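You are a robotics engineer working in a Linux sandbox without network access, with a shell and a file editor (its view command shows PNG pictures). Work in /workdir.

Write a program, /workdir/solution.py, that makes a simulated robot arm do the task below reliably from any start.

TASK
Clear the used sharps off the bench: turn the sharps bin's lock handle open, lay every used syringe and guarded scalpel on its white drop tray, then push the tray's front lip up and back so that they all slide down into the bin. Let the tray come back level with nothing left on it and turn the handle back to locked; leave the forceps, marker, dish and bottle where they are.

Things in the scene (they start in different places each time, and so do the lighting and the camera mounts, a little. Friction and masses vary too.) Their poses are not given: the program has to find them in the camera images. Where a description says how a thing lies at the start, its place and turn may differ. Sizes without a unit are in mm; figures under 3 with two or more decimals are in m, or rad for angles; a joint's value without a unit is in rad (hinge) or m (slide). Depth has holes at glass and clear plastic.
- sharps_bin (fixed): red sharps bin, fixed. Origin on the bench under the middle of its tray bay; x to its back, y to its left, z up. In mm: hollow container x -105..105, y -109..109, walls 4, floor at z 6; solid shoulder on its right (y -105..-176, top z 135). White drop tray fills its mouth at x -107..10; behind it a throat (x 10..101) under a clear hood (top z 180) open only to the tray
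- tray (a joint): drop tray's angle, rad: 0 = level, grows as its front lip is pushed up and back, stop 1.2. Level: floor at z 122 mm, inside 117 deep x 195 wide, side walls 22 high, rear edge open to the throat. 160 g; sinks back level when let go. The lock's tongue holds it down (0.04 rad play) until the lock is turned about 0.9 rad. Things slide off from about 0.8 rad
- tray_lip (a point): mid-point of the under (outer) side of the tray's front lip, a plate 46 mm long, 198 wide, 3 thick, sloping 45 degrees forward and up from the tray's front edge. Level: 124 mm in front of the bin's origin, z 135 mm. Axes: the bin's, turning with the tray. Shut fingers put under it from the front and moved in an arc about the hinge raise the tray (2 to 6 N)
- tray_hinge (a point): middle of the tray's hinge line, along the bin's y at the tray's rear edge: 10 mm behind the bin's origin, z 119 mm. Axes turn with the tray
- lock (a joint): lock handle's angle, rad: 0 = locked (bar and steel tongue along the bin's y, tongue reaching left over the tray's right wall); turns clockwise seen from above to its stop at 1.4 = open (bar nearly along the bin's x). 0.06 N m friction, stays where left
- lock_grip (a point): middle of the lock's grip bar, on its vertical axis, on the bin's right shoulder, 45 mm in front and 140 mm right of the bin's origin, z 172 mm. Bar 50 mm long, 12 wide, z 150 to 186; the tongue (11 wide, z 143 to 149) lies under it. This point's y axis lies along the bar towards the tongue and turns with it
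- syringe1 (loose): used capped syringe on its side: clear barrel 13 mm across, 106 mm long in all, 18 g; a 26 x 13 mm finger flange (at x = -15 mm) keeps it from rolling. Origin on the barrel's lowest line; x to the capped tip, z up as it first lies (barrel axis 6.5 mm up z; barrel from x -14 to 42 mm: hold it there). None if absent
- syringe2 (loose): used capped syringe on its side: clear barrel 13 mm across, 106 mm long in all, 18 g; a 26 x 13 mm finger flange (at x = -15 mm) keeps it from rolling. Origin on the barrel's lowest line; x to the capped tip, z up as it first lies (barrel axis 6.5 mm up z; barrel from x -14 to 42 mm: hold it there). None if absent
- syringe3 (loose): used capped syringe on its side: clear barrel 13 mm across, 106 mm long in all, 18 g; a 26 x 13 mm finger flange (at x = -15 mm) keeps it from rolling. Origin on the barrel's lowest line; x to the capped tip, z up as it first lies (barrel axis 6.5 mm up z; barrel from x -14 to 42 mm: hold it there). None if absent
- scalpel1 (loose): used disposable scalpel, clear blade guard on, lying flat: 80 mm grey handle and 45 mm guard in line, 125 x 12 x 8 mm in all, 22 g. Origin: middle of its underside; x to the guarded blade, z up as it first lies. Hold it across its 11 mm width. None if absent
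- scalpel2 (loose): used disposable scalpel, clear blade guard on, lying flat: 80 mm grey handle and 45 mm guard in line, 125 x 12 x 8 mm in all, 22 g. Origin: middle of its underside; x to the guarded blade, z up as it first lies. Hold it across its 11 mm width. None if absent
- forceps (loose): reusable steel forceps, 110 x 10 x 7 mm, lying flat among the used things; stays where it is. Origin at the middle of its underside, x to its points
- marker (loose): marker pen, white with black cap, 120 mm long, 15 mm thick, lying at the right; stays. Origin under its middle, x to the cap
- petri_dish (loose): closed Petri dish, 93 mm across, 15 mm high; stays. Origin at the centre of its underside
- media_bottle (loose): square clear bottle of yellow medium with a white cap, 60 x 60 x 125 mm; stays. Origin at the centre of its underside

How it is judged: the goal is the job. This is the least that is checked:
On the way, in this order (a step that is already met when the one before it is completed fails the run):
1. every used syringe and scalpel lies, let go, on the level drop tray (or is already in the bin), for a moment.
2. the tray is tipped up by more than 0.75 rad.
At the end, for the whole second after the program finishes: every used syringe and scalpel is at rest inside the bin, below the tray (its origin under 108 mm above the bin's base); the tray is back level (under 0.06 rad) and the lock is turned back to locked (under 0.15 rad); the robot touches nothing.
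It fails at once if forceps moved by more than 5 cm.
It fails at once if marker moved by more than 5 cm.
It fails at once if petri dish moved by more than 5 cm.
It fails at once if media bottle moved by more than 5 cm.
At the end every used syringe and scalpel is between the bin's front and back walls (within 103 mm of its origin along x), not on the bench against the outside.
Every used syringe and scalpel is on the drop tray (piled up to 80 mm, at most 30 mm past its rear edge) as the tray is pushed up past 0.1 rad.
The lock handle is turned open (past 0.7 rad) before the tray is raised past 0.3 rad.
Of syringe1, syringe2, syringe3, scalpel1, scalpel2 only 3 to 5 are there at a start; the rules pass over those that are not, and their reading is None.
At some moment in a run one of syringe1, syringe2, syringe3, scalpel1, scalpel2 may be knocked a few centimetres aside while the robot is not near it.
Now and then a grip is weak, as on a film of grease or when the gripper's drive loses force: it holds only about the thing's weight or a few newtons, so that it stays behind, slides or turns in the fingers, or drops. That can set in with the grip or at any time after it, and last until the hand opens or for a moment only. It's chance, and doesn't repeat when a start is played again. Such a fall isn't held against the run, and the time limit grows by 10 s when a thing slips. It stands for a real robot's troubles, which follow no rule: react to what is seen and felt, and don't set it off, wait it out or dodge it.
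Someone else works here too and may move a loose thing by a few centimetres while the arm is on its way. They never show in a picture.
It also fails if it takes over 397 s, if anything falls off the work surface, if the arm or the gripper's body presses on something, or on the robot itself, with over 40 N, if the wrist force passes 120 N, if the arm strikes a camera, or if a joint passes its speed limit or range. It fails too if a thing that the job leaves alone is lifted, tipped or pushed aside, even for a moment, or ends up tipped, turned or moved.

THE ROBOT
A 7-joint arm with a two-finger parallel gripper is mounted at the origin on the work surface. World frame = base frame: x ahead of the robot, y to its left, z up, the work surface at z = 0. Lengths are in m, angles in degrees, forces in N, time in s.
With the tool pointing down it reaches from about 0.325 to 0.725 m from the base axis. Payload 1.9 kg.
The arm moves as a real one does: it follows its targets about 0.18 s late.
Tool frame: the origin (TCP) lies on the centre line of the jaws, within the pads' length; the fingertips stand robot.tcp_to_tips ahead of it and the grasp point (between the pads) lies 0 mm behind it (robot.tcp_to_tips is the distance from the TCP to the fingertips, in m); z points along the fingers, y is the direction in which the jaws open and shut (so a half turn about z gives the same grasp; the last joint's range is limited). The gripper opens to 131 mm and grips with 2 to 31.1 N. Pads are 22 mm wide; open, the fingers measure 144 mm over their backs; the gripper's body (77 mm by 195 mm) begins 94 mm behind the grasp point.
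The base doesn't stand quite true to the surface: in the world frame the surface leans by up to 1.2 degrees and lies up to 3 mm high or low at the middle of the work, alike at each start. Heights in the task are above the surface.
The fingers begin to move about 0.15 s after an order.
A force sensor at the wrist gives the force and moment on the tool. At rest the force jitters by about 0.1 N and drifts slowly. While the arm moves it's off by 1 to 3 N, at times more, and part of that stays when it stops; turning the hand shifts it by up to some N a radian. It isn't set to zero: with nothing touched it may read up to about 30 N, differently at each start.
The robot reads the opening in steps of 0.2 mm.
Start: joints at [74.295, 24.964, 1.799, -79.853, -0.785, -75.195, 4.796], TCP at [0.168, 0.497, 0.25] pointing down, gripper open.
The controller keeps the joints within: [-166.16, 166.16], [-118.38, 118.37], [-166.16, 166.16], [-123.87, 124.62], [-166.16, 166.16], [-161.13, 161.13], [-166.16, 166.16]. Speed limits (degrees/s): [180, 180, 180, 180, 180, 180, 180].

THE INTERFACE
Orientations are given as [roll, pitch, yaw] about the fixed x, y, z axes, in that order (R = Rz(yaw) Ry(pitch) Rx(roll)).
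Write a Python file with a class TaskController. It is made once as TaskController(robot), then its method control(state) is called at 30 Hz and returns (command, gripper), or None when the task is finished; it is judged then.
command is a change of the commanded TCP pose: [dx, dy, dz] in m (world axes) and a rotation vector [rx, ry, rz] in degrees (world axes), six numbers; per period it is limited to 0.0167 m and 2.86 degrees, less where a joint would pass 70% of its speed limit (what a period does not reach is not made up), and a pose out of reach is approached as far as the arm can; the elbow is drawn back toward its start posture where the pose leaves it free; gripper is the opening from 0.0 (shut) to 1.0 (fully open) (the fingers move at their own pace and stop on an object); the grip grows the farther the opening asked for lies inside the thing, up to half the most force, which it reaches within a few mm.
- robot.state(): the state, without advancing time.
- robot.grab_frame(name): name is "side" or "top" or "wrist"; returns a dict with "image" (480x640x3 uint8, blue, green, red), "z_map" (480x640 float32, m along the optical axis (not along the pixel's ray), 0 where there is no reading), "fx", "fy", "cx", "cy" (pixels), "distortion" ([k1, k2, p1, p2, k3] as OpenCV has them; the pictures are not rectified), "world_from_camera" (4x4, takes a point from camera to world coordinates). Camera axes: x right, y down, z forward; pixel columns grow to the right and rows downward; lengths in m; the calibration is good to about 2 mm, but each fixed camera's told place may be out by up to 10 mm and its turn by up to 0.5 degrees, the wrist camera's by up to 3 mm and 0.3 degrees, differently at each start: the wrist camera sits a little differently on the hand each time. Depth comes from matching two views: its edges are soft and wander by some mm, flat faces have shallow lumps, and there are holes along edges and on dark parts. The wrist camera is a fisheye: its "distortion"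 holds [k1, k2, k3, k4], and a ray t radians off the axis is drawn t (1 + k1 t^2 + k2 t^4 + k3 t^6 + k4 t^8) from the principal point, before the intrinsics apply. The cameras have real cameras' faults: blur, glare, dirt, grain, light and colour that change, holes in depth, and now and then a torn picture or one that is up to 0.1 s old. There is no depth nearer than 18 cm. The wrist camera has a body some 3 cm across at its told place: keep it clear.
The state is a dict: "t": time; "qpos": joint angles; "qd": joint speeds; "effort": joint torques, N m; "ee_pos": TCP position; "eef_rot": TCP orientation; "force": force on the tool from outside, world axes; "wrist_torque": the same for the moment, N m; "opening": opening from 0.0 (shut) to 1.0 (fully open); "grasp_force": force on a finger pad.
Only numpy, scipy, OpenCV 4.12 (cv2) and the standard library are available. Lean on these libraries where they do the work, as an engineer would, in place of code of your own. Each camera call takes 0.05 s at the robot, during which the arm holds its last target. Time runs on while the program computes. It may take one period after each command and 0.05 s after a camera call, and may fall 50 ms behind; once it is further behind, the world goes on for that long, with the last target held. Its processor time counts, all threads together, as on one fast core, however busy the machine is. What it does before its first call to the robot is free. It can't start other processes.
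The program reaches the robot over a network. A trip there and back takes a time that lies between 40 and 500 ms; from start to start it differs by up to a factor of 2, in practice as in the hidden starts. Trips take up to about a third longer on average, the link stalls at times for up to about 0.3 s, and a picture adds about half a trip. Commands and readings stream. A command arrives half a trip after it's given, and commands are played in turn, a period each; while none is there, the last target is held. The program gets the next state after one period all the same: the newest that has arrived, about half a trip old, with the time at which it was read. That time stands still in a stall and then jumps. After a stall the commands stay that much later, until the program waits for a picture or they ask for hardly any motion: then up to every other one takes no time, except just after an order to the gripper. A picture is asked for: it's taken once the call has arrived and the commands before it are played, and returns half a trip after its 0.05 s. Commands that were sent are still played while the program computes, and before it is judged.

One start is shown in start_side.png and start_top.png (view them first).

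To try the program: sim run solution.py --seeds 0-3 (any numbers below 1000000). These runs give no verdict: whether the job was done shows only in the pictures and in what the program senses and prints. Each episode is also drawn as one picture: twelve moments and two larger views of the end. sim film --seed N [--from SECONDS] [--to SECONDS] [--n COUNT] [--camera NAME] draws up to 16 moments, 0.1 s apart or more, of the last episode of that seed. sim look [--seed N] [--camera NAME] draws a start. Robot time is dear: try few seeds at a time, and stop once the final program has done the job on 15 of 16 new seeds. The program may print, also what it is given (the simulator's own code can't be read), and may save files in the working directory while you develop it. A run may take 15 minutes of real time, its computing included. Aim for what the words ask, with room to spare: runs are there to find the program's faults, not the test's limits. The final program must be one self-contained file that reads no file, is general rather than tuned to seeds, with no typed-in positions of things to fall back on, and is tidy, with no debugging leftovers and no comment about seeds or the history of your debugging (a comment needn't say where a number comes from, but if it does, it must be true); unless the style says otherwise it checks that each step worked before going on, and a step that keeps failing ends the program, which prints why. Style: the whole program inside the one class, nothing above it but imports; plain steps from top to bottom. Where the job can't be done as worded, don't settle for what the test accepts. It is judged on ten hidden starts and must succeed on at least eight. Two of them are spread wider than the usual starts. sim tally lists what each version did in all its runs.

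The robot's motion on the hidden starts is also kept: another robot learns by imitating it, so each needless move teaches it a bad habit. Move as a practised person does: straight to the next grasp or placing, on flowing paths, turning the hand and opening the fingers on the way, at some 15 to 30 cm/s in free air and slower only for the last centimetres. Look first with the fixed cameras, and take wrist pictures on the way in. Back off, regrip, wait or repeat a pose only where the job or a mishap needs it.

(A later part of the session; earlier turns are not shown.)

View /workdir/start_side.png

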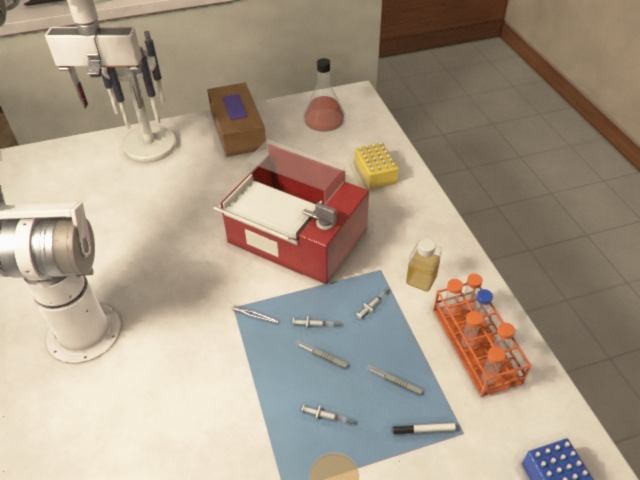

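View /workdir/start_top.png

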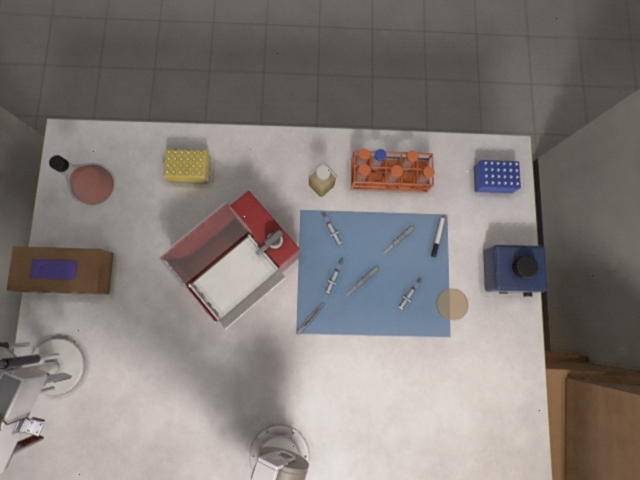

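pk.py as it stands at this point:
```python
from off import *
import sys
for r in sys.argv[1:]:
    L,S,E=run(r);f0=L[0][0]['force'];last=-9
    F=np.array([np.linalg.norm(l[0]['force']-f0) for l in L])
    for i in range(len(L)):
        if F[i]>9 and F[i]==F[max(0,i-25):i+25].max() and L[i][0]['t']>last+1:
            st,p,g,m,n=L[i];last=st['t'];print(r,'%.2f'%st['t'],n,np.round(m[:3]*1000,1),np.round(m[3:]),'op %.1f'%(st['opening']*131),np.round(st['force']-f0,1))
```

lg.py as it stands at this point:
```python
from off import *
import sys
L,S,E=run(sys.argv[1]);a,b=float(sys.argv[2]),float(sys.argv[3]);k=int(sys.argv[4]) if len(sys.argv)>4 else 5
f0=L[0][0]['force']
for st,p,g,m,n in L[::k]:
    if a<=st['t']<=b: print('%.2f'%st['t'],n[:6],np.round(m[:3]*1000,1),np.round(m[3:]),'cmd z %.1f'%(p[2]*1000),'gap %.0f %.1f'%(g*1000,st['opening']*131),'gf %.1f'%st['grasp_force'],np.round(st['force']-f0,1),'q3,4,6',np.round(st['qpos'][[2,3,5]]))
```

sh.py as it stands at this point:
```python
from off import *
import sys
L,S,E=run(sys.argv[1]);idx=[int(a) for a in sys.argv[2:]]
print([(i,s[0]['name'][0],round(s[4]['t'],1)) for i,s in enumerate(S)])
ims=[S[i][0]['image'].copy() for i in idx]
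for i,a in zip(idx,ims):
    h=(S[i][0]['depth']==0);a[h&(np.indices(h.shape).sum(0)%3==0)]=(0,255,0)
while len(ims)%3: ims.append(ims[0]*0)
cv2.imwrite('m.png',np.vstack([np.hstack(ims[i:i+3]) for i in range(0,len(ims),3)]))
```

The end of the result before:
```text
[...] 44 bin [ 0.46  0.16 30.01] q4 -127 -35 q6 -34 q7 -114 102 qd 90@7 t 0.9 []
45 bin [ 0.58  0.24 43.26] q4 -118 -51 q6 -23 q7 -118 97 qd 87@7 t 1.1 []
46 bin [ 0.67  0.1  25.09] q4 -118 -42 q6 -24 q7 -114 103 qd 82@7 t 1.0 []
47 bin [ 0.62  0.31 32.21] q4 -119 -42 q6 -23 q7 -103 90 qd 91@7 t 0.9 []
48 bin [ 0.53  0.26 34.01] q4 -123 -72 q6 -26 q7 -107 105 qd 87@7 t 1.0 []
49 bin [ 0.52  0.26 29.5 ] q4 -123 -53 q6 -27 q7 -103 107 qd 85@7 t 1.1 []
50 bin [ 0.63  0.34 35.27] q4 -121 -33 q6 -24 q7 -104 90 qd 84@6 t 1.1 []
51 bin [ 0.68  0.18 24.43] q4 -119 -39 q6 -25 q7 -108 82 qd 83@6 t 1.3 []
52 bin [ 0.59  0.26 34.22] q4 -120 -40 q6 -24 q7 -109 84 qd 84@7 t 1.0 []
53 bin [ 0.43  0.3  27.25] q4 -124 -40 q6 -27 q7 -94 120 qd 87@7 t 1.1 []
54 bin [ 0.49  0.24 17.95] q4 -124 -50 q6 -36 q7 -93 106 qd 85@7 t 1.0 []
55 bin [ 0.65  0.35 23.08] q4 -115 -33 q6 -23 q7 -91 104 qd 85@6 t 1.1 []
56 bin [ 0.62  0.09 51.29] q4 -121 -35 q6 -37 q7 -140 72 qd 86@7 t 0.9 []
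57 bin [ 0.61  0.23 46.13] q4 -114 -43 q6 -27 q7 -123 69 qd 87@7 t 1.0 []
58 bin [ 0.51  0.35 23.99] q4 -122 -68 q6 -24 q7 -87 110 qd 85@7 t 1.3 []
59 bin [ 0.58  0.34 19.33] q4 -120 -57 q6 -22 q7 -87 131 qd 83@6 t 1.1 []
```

```bash
cd /workdir; cat solution.py devtail.py > dev2.py; cat >> dev2.py <<'E'

_B2=TaskController
class TaskController(_B2):
    def __init__(s,r):
        s.SHARPS['syringe']['holds'][-31]=-40; s.SHARPS['scalpel']['holds'][34]=-40
        super().__init__(r)
    def deliver(s,plan):
        r=yield from super().deliver(plan); print('opening',s.opening(),plan['load'])
        if plan['load'][1]-plan['load'][0] in(0.125,-0.125) or abs(abs(plan['load'][1]-plan['load'][0])-.125)<.001: s.SHARPS['scalpel']['holds'][-44]=-80
        return r
E
sim run dev2.py --seeds 109-109 | cut -c1-200; mv runs/last_* runs/r9109.pkl; python3 pk.py 9109
cat solution.py devtail.py > dev3.py; cat >> dev3.py <<'E'

_B2=TaskController
class TaskController(_B2):
    at=[.30,.22,.16,.26,.08]; k=0; op=0
    def control(s,st):
        r=super().control(st)
        if r is None: return r
        if s.load and s.k==s.laid and s.k<5 and s.pose[2]>.06 and np.linalg.norm(s.to_bin(s.pose[:2])-[-.055,0])<s.at[s.k]:
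            s.k+=1; s.op=3; print('TEST DROP at',np.round(s.to_bin(s.pose[:2]),3),round(s.pose[2],3))
        s.k=max(s.k,s.laid)
        if s.op: s.op-=1; return r[0],.2
        return r
E
for s in 111 112; do sim run dev3.py --seeds $s-$s | cut -c1-200; mv runs/last_* runs/r9$s.pkl; done; python3 pk.py 9111 9112
```

```text
seed 109: ran (68.65 s, 2.61 s of it while the program computed)
  peaks (forces smoothed over 0.04 s; joint_speed as a share of its limit): {'wrist_N': 13.38, 'joint_speed': 0.43}
  printed:
    11.5 syringe d [3. 1.] -1 h0.82 e0.70 s0.83 room 43 [23. -0. -0.] 0.03 [0.01, 0.01, 0.0, 0.02]
    opening 0.007617207742722147 (np.float64(0.017), np.float64(-0.089))
    20.1 syringe d [2. 3.] -1 h0.86 e0.75 s0.78 room 50 [-130.    0.    0.] 0.03 [0.02, 0.0, 0.0, 0.01]
    opening 0.007617207742722147 (np.float64(-0.017), np.float64(0.089))
    29.4 syringe d [2. 3.] 0 h0.88 e0.68 s0.92 room 50 [-25.  -0.  -0.] 0.03 [0.01, 0.01, 0.01, 0.01]
    opening 0.007617207742722147 (np.float64(0.017), np.float64(-0.089))
    38.1 scalpel d [2. 4.] 2 h0.87 e0.76 s0.77 room 50 [-87.   0.   0.] 0.03 [0.01, 0.01, 0.01, 0.01, 0.32, 0.01]
    opening 0.0117522633744856 (np.float64(-0.0965), np.float64(0.0285))
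    47.1 scalpel d [3. 2.] 2 h0.88 e0.69 s1.10 room 50 [25.  0.  0.] 0.03 [0.01, 0.01, 0.01, 0.01, 0.1, 0.01]
    opening 0.010881725346745924 (np.float64(-0.0185), np.float64(0.1065))
    TRAY 5 6549 -0.000998331184698786
    Done: 5 sharps are in the bin and it is locked.
    {'measure_bin': 3, 'turn_lock': 13, 'load_tray': 13, 'empty_tray': 2, 'move': 9, '': 1} shift [[3.0, 1.0], [2.0, 3.0], [2.0, 3.0], [2.0, 4.0], [3.0, 2.0]] wrist [2.0, 3.6, 1.8, 3.1, 1.8]
seed 109 drawn, picture: /workdir/pics/film_68_109.png
1 run
9109 8.81 load_tray [518.6 174.8 175.3] [45.  0.  1.] op 12.0 [-9.7 -2.4  8.8]
9109 65.85 turn_lock [518.8 178.  174.9] [118.   0.  -0.] op 12.0 [-7.4  2.4  7.5]
seed 111: ran (78.03 s, 6.27 s of it while the program computed)
  peaks (forces smoothed over 0.04 s; joint_speed as a share of its limit): {'wrist_N': 28.38, 'joint_speed': 0.47}; upsets: ['syringe1 knocked at 12.0 s']
  printed:
    10.8 syringe d [-5.  6.] 1 h0.86 e0.66 s0.85 room 16 [ 36.   0. -20.] 0.0348 [0.02, 0.01, 0.01, 0.19]
    TEST DROP at [-0.129 -0.242] 0.063
    The sharp slipped out; taking it again.
    room 16 [ 36.   0. -20.] 0.0348 [0.02, 0.01, 0.01, 0.19]
    15.4 syringe d [-1.  7.] 10 h0.90 e0.69 s0.78 room 29 [ 34.   0. -30.] 0.023 [0.23, 0.22, 0.03, 0.01]
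    25.1 syringe d [-23. -63.] -5 h0.83 e0.65 s0.87 room 50 [-83.   0.   0.] 0.03 [0.01, 0.01, 0.01, 0.31]
    TEST DROP at [-0.17  -0.184] 0.177
    The sharp slipped out; taking it again.
    31.1 syringe d [ 38. -11.] -42 h0.81 e0.53 s0.94 room 11 [-42.   0.  30.] 0.03 [0.13, 0.09, 0.01, 0.01]
    The hand met something on the way to the tray; coming in higher.
    The sharp slipped out over the tray.
    39.5 scalpel d [-2.  9.] 0 h0.90 e0.70 s0.94 room 50 [-65.  -0.  -0.] 0.03 [0.0, 0.0, 0.01, 0.02, 0.01, 0.01]
    The sharp slipped out; taking it again.
    room 50 [-65.  -0.  -0.] 0.03 [0.0, 0.0, 0.01, 0.02, 0.01, 0.01]
    43.3 scalpel d [-2.  1.] 0 h0.87 e0.69 s0.94 room 50 [-65.  -0.  -0.] 0.03 [0.01, 0.01, 0.01, 0.01, 0.02, 0.01]
    TEST DROP at [-0.173 -0.099] 0.177
    The sharp slipped out; taking it again.
    48.9 syringe d [ 88. -77.] -37 h0.63 e0.57 s0.89 room 12 [-37.   0.  30.] 0.023 [0.99, 0.91, 0.71, 0.83]
    Leaving a sharp for later: it is not where it was expected.
    TRAY 5 6576 -0.000884799012205491
    Done: 3 sharps are in the bin and it is locked.
    {'measure_bin': 2, 'turn_lock': 9, 'load_tray': 31, 'empty_tray': 4, 'move': 8, '': 1} shift [[-5.0, 6.0], [-2.0, 9.0]] wrist [0.5, 0.5, 1.1, 0.3, -0.1, 0.4, 0.4, 0.3, 1.0]
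seed 111 drawn, picture: /workdir/pics/film_69_111.png
1 run
seed 112: ran (92.15 s, 8.04 s of it while the program computed)
  peaks (forces smoothed over 0.04 s; joint_speed as a share of its limit): {'wrist_N': 6.2, 'joint_speed': 0.46}; upsets: ['syringe1 knocked at 50.3 s']
  printed:
    11.7 syringe d [  5. -11.] 0 h0.85 e0.67 s0.83 room 50 [79.  0.  0.] 0.03 [0.01, 0.01, 0.01, 0.13]
    TEST DROP at [-0.202 -0.256] 0.111
    The sharp slipped out; taking it again.
    17.0 syringe d [-23. -31.] 89 h0.71 e0.45 s0.92 room 49 [89.  0.  0.] 0.03 [0.08, 0.05, 0.02, 0.28]
    26.3 syringe d [ 6. -7.] 2 h0.77 e0.63 s0.58 room 50 [27.  0.  0.] 0.03 [0.0, 0.0, 0.0, 0.0]
    TEST DROP at [-0.206 -0.155] 0.159
    The sharp slipped out; taking it again.
    34.1 syringe d [15. 26.] -32 h0.68 e0.55 s0.53 Leaving a sharp for later: there is no room for the hand.
    37.5 scalpel d [10. -1.] 7 h0.84 e0.74 s0.90 room 50 [-21.  -0.  -0.] 0.03 [0.0, 0.0, 0.01, 0.01, 0.01, 0.01]
    46.5 scalpel d [ 9. -5.] 1 h0.84 e0.70 s0.95 room 50 [-133.    0.    0.] 0.03 [0.01, 0.01, 0.01, 0.0, 0.26, 0.01]
    TEST DROP at [-0.138 -0.135] 0.194
    The sharp slipped out over the tray.
    Leaving a sharp for later: it is not where it was expected.
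    room 14 [-46.  -0.  40.] 0.023 [0.54, 0.39, 0.65, 0.69, 0.49, 0.04]
    64.3 scalpel d [12. -3.] 7 h0.59 e0.65 s1.44 room 16 [-55.  -0.  30.] 0.03 [0.08, 0.08, 0.0, 0.0, 0.04, 0.21]
    TEST DROP at [-0.146 -0.197] 0.064
    The sharp slipped out; taking it again.
    room 16 [-55.  -0.  30.] 0.03 [0.08, 0.08, 0.0, 0.0, 0.04, 0.21]
    69.9 scalpel d [-8. -5.] -4 h0.60 e0.63 s1.35 room 12 [-59.  -0.  30.] 0.03 [0.02, 0.08, 0.08, 0.07, 0.11, 0.17]
    TRAY 2 6575 -0.0015224222194406235
    Done: 4 sharps are in the bin and it is locked.
    {'measure_bin': 2, 'turn_lock': 6, 'load_tray': 6, 'empty_tray': 2, 'move': 3, '': 1} shift [[5.0, -11.0], [6.0, -7.0], [10.0, -1.0], [9.0, -5.0], [12.0, -3.0]] wrist [1.4, 2.4, 2.0, 1.4, 1.1, 2.5
seed 112 drawn, picture: /workdir/pics/film_70_112.png
1 run
9111 8.58 turn_lock [608.2  87.2 175.5] [53.  0.  0.] op 12.0 [-6.4 -0.4  6.5]
9111 35.74 load_tray [557.5  15.3 196.9] [-47.   0.  26.] op 11.5 [ 16.7 -21.8  14.3]
```

View /workdir/pics/film_69_111.png

```bash
cd /workdir; python3 lg.py 9111 32.5 37.5 4 | cut -c1-120; python3 sh.py 9112 6 9 10 11 12 13 14 15 16; cp m.png n.png;  python3 sh.py 9111 6 9 10 11 12 13
```

View /workdir/m.png

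View /workdir/n.png

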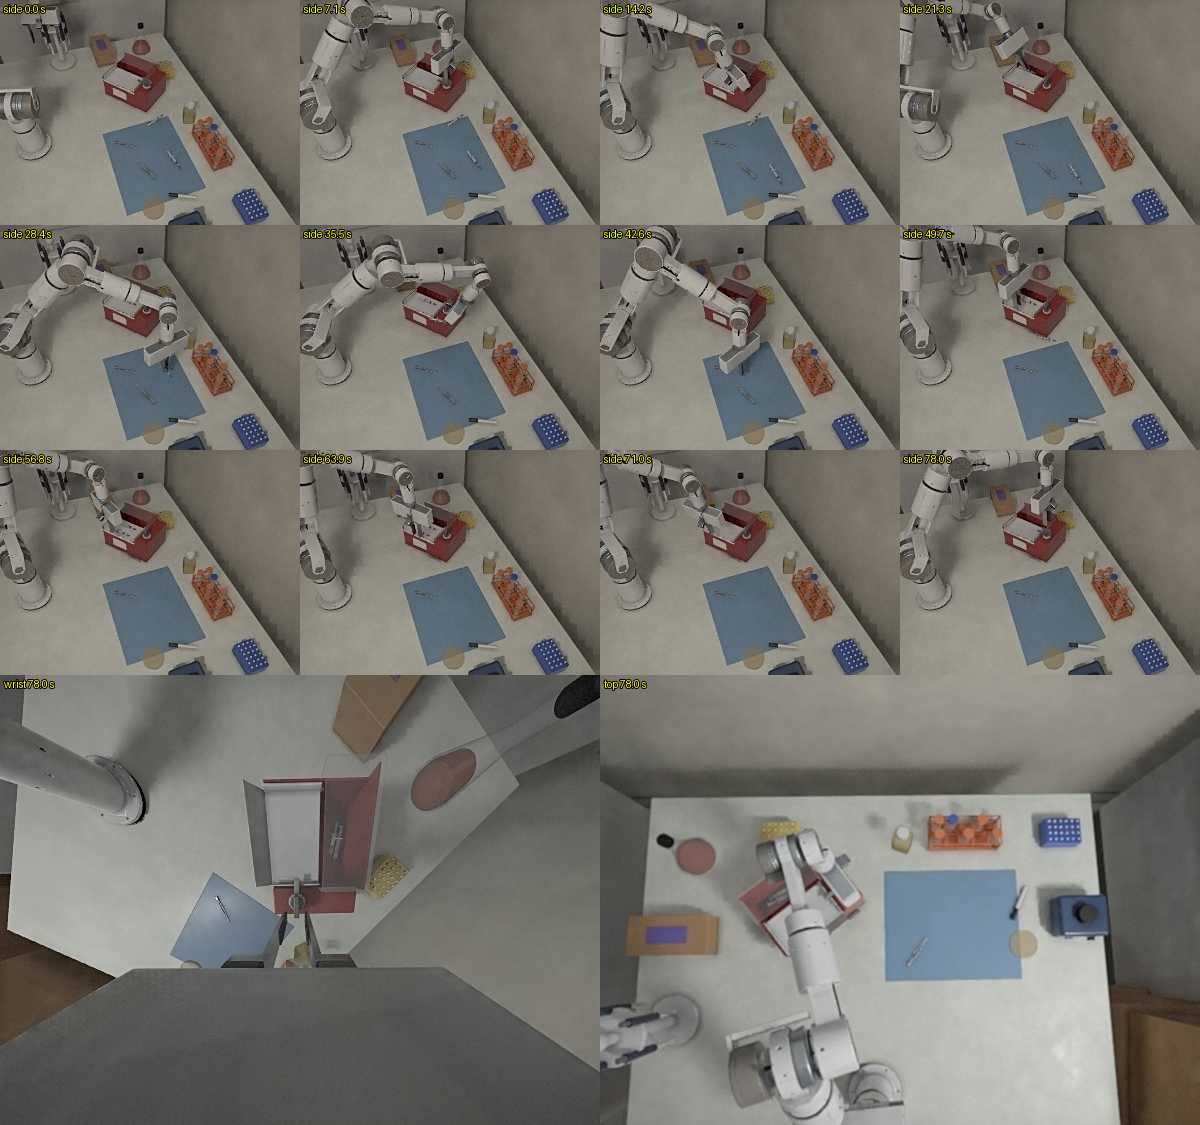

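```text
32.56 load_t [589.8   3.6 165.1] [-43.  -0.  27.] cmd z 119.9 gap 30 30.0 gf 0.0 [-0.6 -0.6  0.6] q3,4,6 [ 19. -49. -99.
32.69 load_t [595.7  -2.4 153.1] [-43.  -0.  29.] cmd z 99.9 gap 30 30.0 gf 0.0 [-0.5 -1.3  1.1] q3,4,6 [  20.  -44. -10
32.83 load_t [597.1  -3.7 137.5] [-42.  -0.  30.] cmd z 79.9 gap 30 30.0 gf 0.0 [-1.4 -1.3  0.3] q3,4,6 [  21.  -44. -10
32.96 load_t [598.8  -3.1 121.4] [-42.  -0.  30.] cmd z 59.9 gap 30 30.0 gf 0.0 [-1.2 -0.7  0.5] q3,4,6 [  21.  -44. -10
33.09 load_t [598.7  -3.  102.2] [-42.   0.  30.] cmd z 41.4 gap 30 30.0 gf 0.0 [-1.7 -0.8 -0.3] q3,4,6 [ 21. -45. -99.]
33.23 load_t [598.8  -3.4  82.4] [-42.  -0.  30.] cmd z 27.7 gap 30 30.0 gf 0.0 [-1.1 -0.6  0.7] q3,4,6 [ 20. -46. -97.]
33.35 load_t [598.7  -3.5  63.7] [-42.  -0.  30.] cmd z 19.5 gap 30 30.0 gf 0.0 [-1.6 -0.2  0.6] q3,4,6 [ 20. -47. -95.]
33.49 load_t [598.5  -3.6  44. ] [-42.  -0.  30.] cmd z 15.7 gap 30 30.0 gf 0.0 [-1.  -0.3 -0.1] q3,4,6 [ 20. -47. -94.]
33.62 load_t [598.4  -3.6  30.1] [-42.  -0.  30.] cmd z 15.0 gap 30 30.0 gf 0.0 [-1.2 -1.2  0.2] q3,4,6 [ 20. -48. -92.]
33.76 load_t [598.5  -3.7  21.4] [-42.  -0.  30.] cmd z 15.0 gap 0 30.0 gf 0.0 [-1.1 -0.5 -0.2] q3,4,6 [ 20. -48. -92.]
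33.89 load_t [598.6  -3.7  17. ] [-42.  -0.  30.] cmd z 15.0 gap 0 30.0 gf 0.0 [-1.7 -0.8 -0.1] q3,4,6 [ 20. -48. -91.]
34.12 load_t [598.7  -3.8  15.3] [-42.  -0.  30.] cmd z 15.1 gap 0 24.2 gf 0.0 [-1.2 -0.6 -0. ] q3,4,6 [ 20. -48. -91.]
34.25 load_t [598.7  -3.8  15.2] [-42.  -0.  30.] cmd z 17.9 gap 0 12.2 gf 15.6 [-1.3 -0.8  0.5] q3,4,6 [ 20. -48. -91.]
34.38 load_t [598.7  -3.8  15.2] [-42.  -0.  30.] cmd z 26.2 gap 0 12.2 gf 15.6 [-1.4 -0.6  1. ] q3,4,6 [ 20. -48. -91.]
34.51 load_t [598.7  -3.8  15.2] [-42.  -0.  30.] cmd z 37.2 gap 0 12.2 gf 15.6 [-1.1 -0.7  1.2] q3,4,6 [ 20. -48. -91.]
34.65 load_t [597.4  -4.   16.7] [-42.  -0.  30.] cmd z 57.6 gap 0 12.8 gf 1.8 [-1.  -0.9 -0.7] q3,4,6 [ 20. -48. -91.]
34.78 load_t [595.8  -4.3  25.3] [-42.   0.  30.] cmd z 91.0 gap 0 11.8 gf 15.5 [-0.5 -0.8 -0.2] q3,4,6 [ 20. -49. -92.]
34.92 load_t [590.   -8.4  36.9] [-42.  -0.  30.] cmd z 127.9 gap 0 11.8 gf 15.5 [-1.2 -0.2 -0.3] q3,4,6 [ 19. -50. -92.
35.05 load_t [584.2 -12.4  57.3] [-42.  -0.  30.] cmd z 159.9 gap 0 11.8 gf 15.5 [-1.7 -0.8 -0.5] q3,4,6 [ 19. -52. -93.
35.18 load_t [581.7 -14.1  88.4] [-42.  -0.  30.] cmd z 181.2 gap 0 11.8 gf 15.5 [-1.4 -0.4 -0.9] q3,4,6 [ 19. -51. -95.
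35.32 load_t [580.7 -13.8 123.3] [-42.  -0.  30.] cmd z 193.6 gap 0 11.8 gf 15.5 [-1.  -1.8  0.1] q3,4,6 [ 19. -50. -98.
35.45 load_t [575.7  -8.6 154.5] [-43.   0.  30.] cmd z 199.1 gap 0 11.8 gf 15.5 [-1.1 -0.5  0.9] q3,4,6 [  19.  -51. -1
35.58 load_t [563.7   5.8 177.1] [-44.  -0.  29.] cmd z 200.0 gap 0 11.8 gf 15.5 [ 4.7 -6.4  0.6] q3,4,6 [ 19. -54. -99.
35.71 load_t [557.6  11.3 193.4] [-46.  -0.  27.] cmd z 198.4 gap 0 11.5 gf 15.6 [ 13.4 -20.1  10.2] q3,4,6 [ 17. -58. -
35.85 load_t [537.5  65.5 200.8] [-47.   0.  30.] cmd z 196.8 gap 0 1.7 gf 0.0 [ 0.5  4.7 -0.5] q3,4,6 [ 17. -63. -95.]
35.98 load_t [534.3  96.5 202.3] [-48.   0.  30.] cmd z 197.2 gap 0 0.4 gf 0.0 [-1.6 -2.3  1.5] q3,4,6 [ 17. -65. -92.]
36.12 load_t [533.  133.8 201.1] [-50.   0.  30.] cmd z 202.7 gap 0 0.4 gf 0.0 [-2.4  2.   0.3] q3,4,6 [ 17. -66. -90.]
36.25 load_t [533.  150.  199.5] [-51.   0.  30.] cmd z 217.2 gap 0 0.4 gf 0.0 [-1.5 -0.3 -0. ] q3,4,6 [ 17. -66. -89.]
36.38 load_t [533.2 153.4 199.1] [-51.   0.  30.] cmd z 234.6 gap 0 0.4 gf 0.0 [-1.3 -0.8  0.6] q3,4,6 [ 17. -66. -89.]
36.52 load_t [532.6 154.9 202.5] [-51.  -0.  30.] cmd z 244.6 gap 0 0.4 gf 0.0 [-1.  -0.7 -0.5] q3,4,6 [ 17. -66. -89.]
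36.65 load_t [533.2 155.7 216.2] [-51.  -0.  30.] cmd z 246.7 gap 0 0.4 gf 0.0 [-1.  -0.6 -0.6] q3,4,6 [ 18. -65. -91.]
36.78 load_t [533.5 156.7 232.2] [-51.   0.  30.] cmd z 246.8 gap 0 0.4 gf 0.0 [-1.2 -0.3  0.4] q3,4,6 [ 18. -64. -92.]
36.92 load_t [533.3 157.  242.2] [-51.   0.  30.] cmd z 246.7 gap 0 0.4 gf 0.0 [-0.9 -0.4  0.6] q3,4,6 [ 18. -63. -94.]
37.05 load_t [533.1 156.7 245.3] [-51.  -0.  30.] cmd z 245.6 gap 0 0.4 gf 0.0 [-1.5 -0.5  0. ] q3,4,6 [ 18. -62. -94.]
37.18 load_t [533.  156.6 246. ] [-51.  -0.  30.] cmd z 240.1 gap 0 0.4 gf 0.0 [-1.5 -0.5  0.1] q3,4,6 [ 18. -62. -94.]
37.32 load_t [533.  156.5 246.4] [-51.  -0.  30.] cmd z 230.2 gap 0 0.4 gf 0.0 [-1.7 -0.5 -0.2] q3,4,6 [ 18. -62. -94.]
37.45 load_t [531.9 153.  245.1] [-51.   0.  30.] cmd z 219.2 gap 0 0.4 gf 0.0 [-1.6 -0.1 -0.5] q3,4,6 [ 18. -63. -94.]
[(0, 't', 0.4), (1, 's', 0.9), (2, 'w', 5.2), (3, 'w', 11.7), (4, 'w', 17.0), (5, 'w', 26.3), (6, 'w', 32.4), (7, 'w', 34.1), (8, 'w', 37.5), (9, 'w', 46.5), (10, 't', 53.7), (11, 's', 54.2), (12, 'w', 57.2), (13, 'w', 59.6), (14, 'w', 62.6), (15, 'w', 64.3), (16, 'w', 69.9), (17, 't', 77.6), (18, 's', 78.2), (19, 'w', 85.4)]
[(0, 't', 0.3), (1, 's', 0.6), (2, 'w', 5.0), (3, 'w', 10.8), (4, 'w', 15.4), (5, 'w', 25.1), (6, 'w', 31.1), (7, 'w', 39.5), (8, 'w', 43.3), (9, 'w', 48.9), (10, 't', 57.5), (11, 's', 57.8), (12, 'w', 60.8), (13, 'w', 63.1), (14, 't', 64.4), (15, 's', 64.7), (16, 'w', 71.8)]
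```

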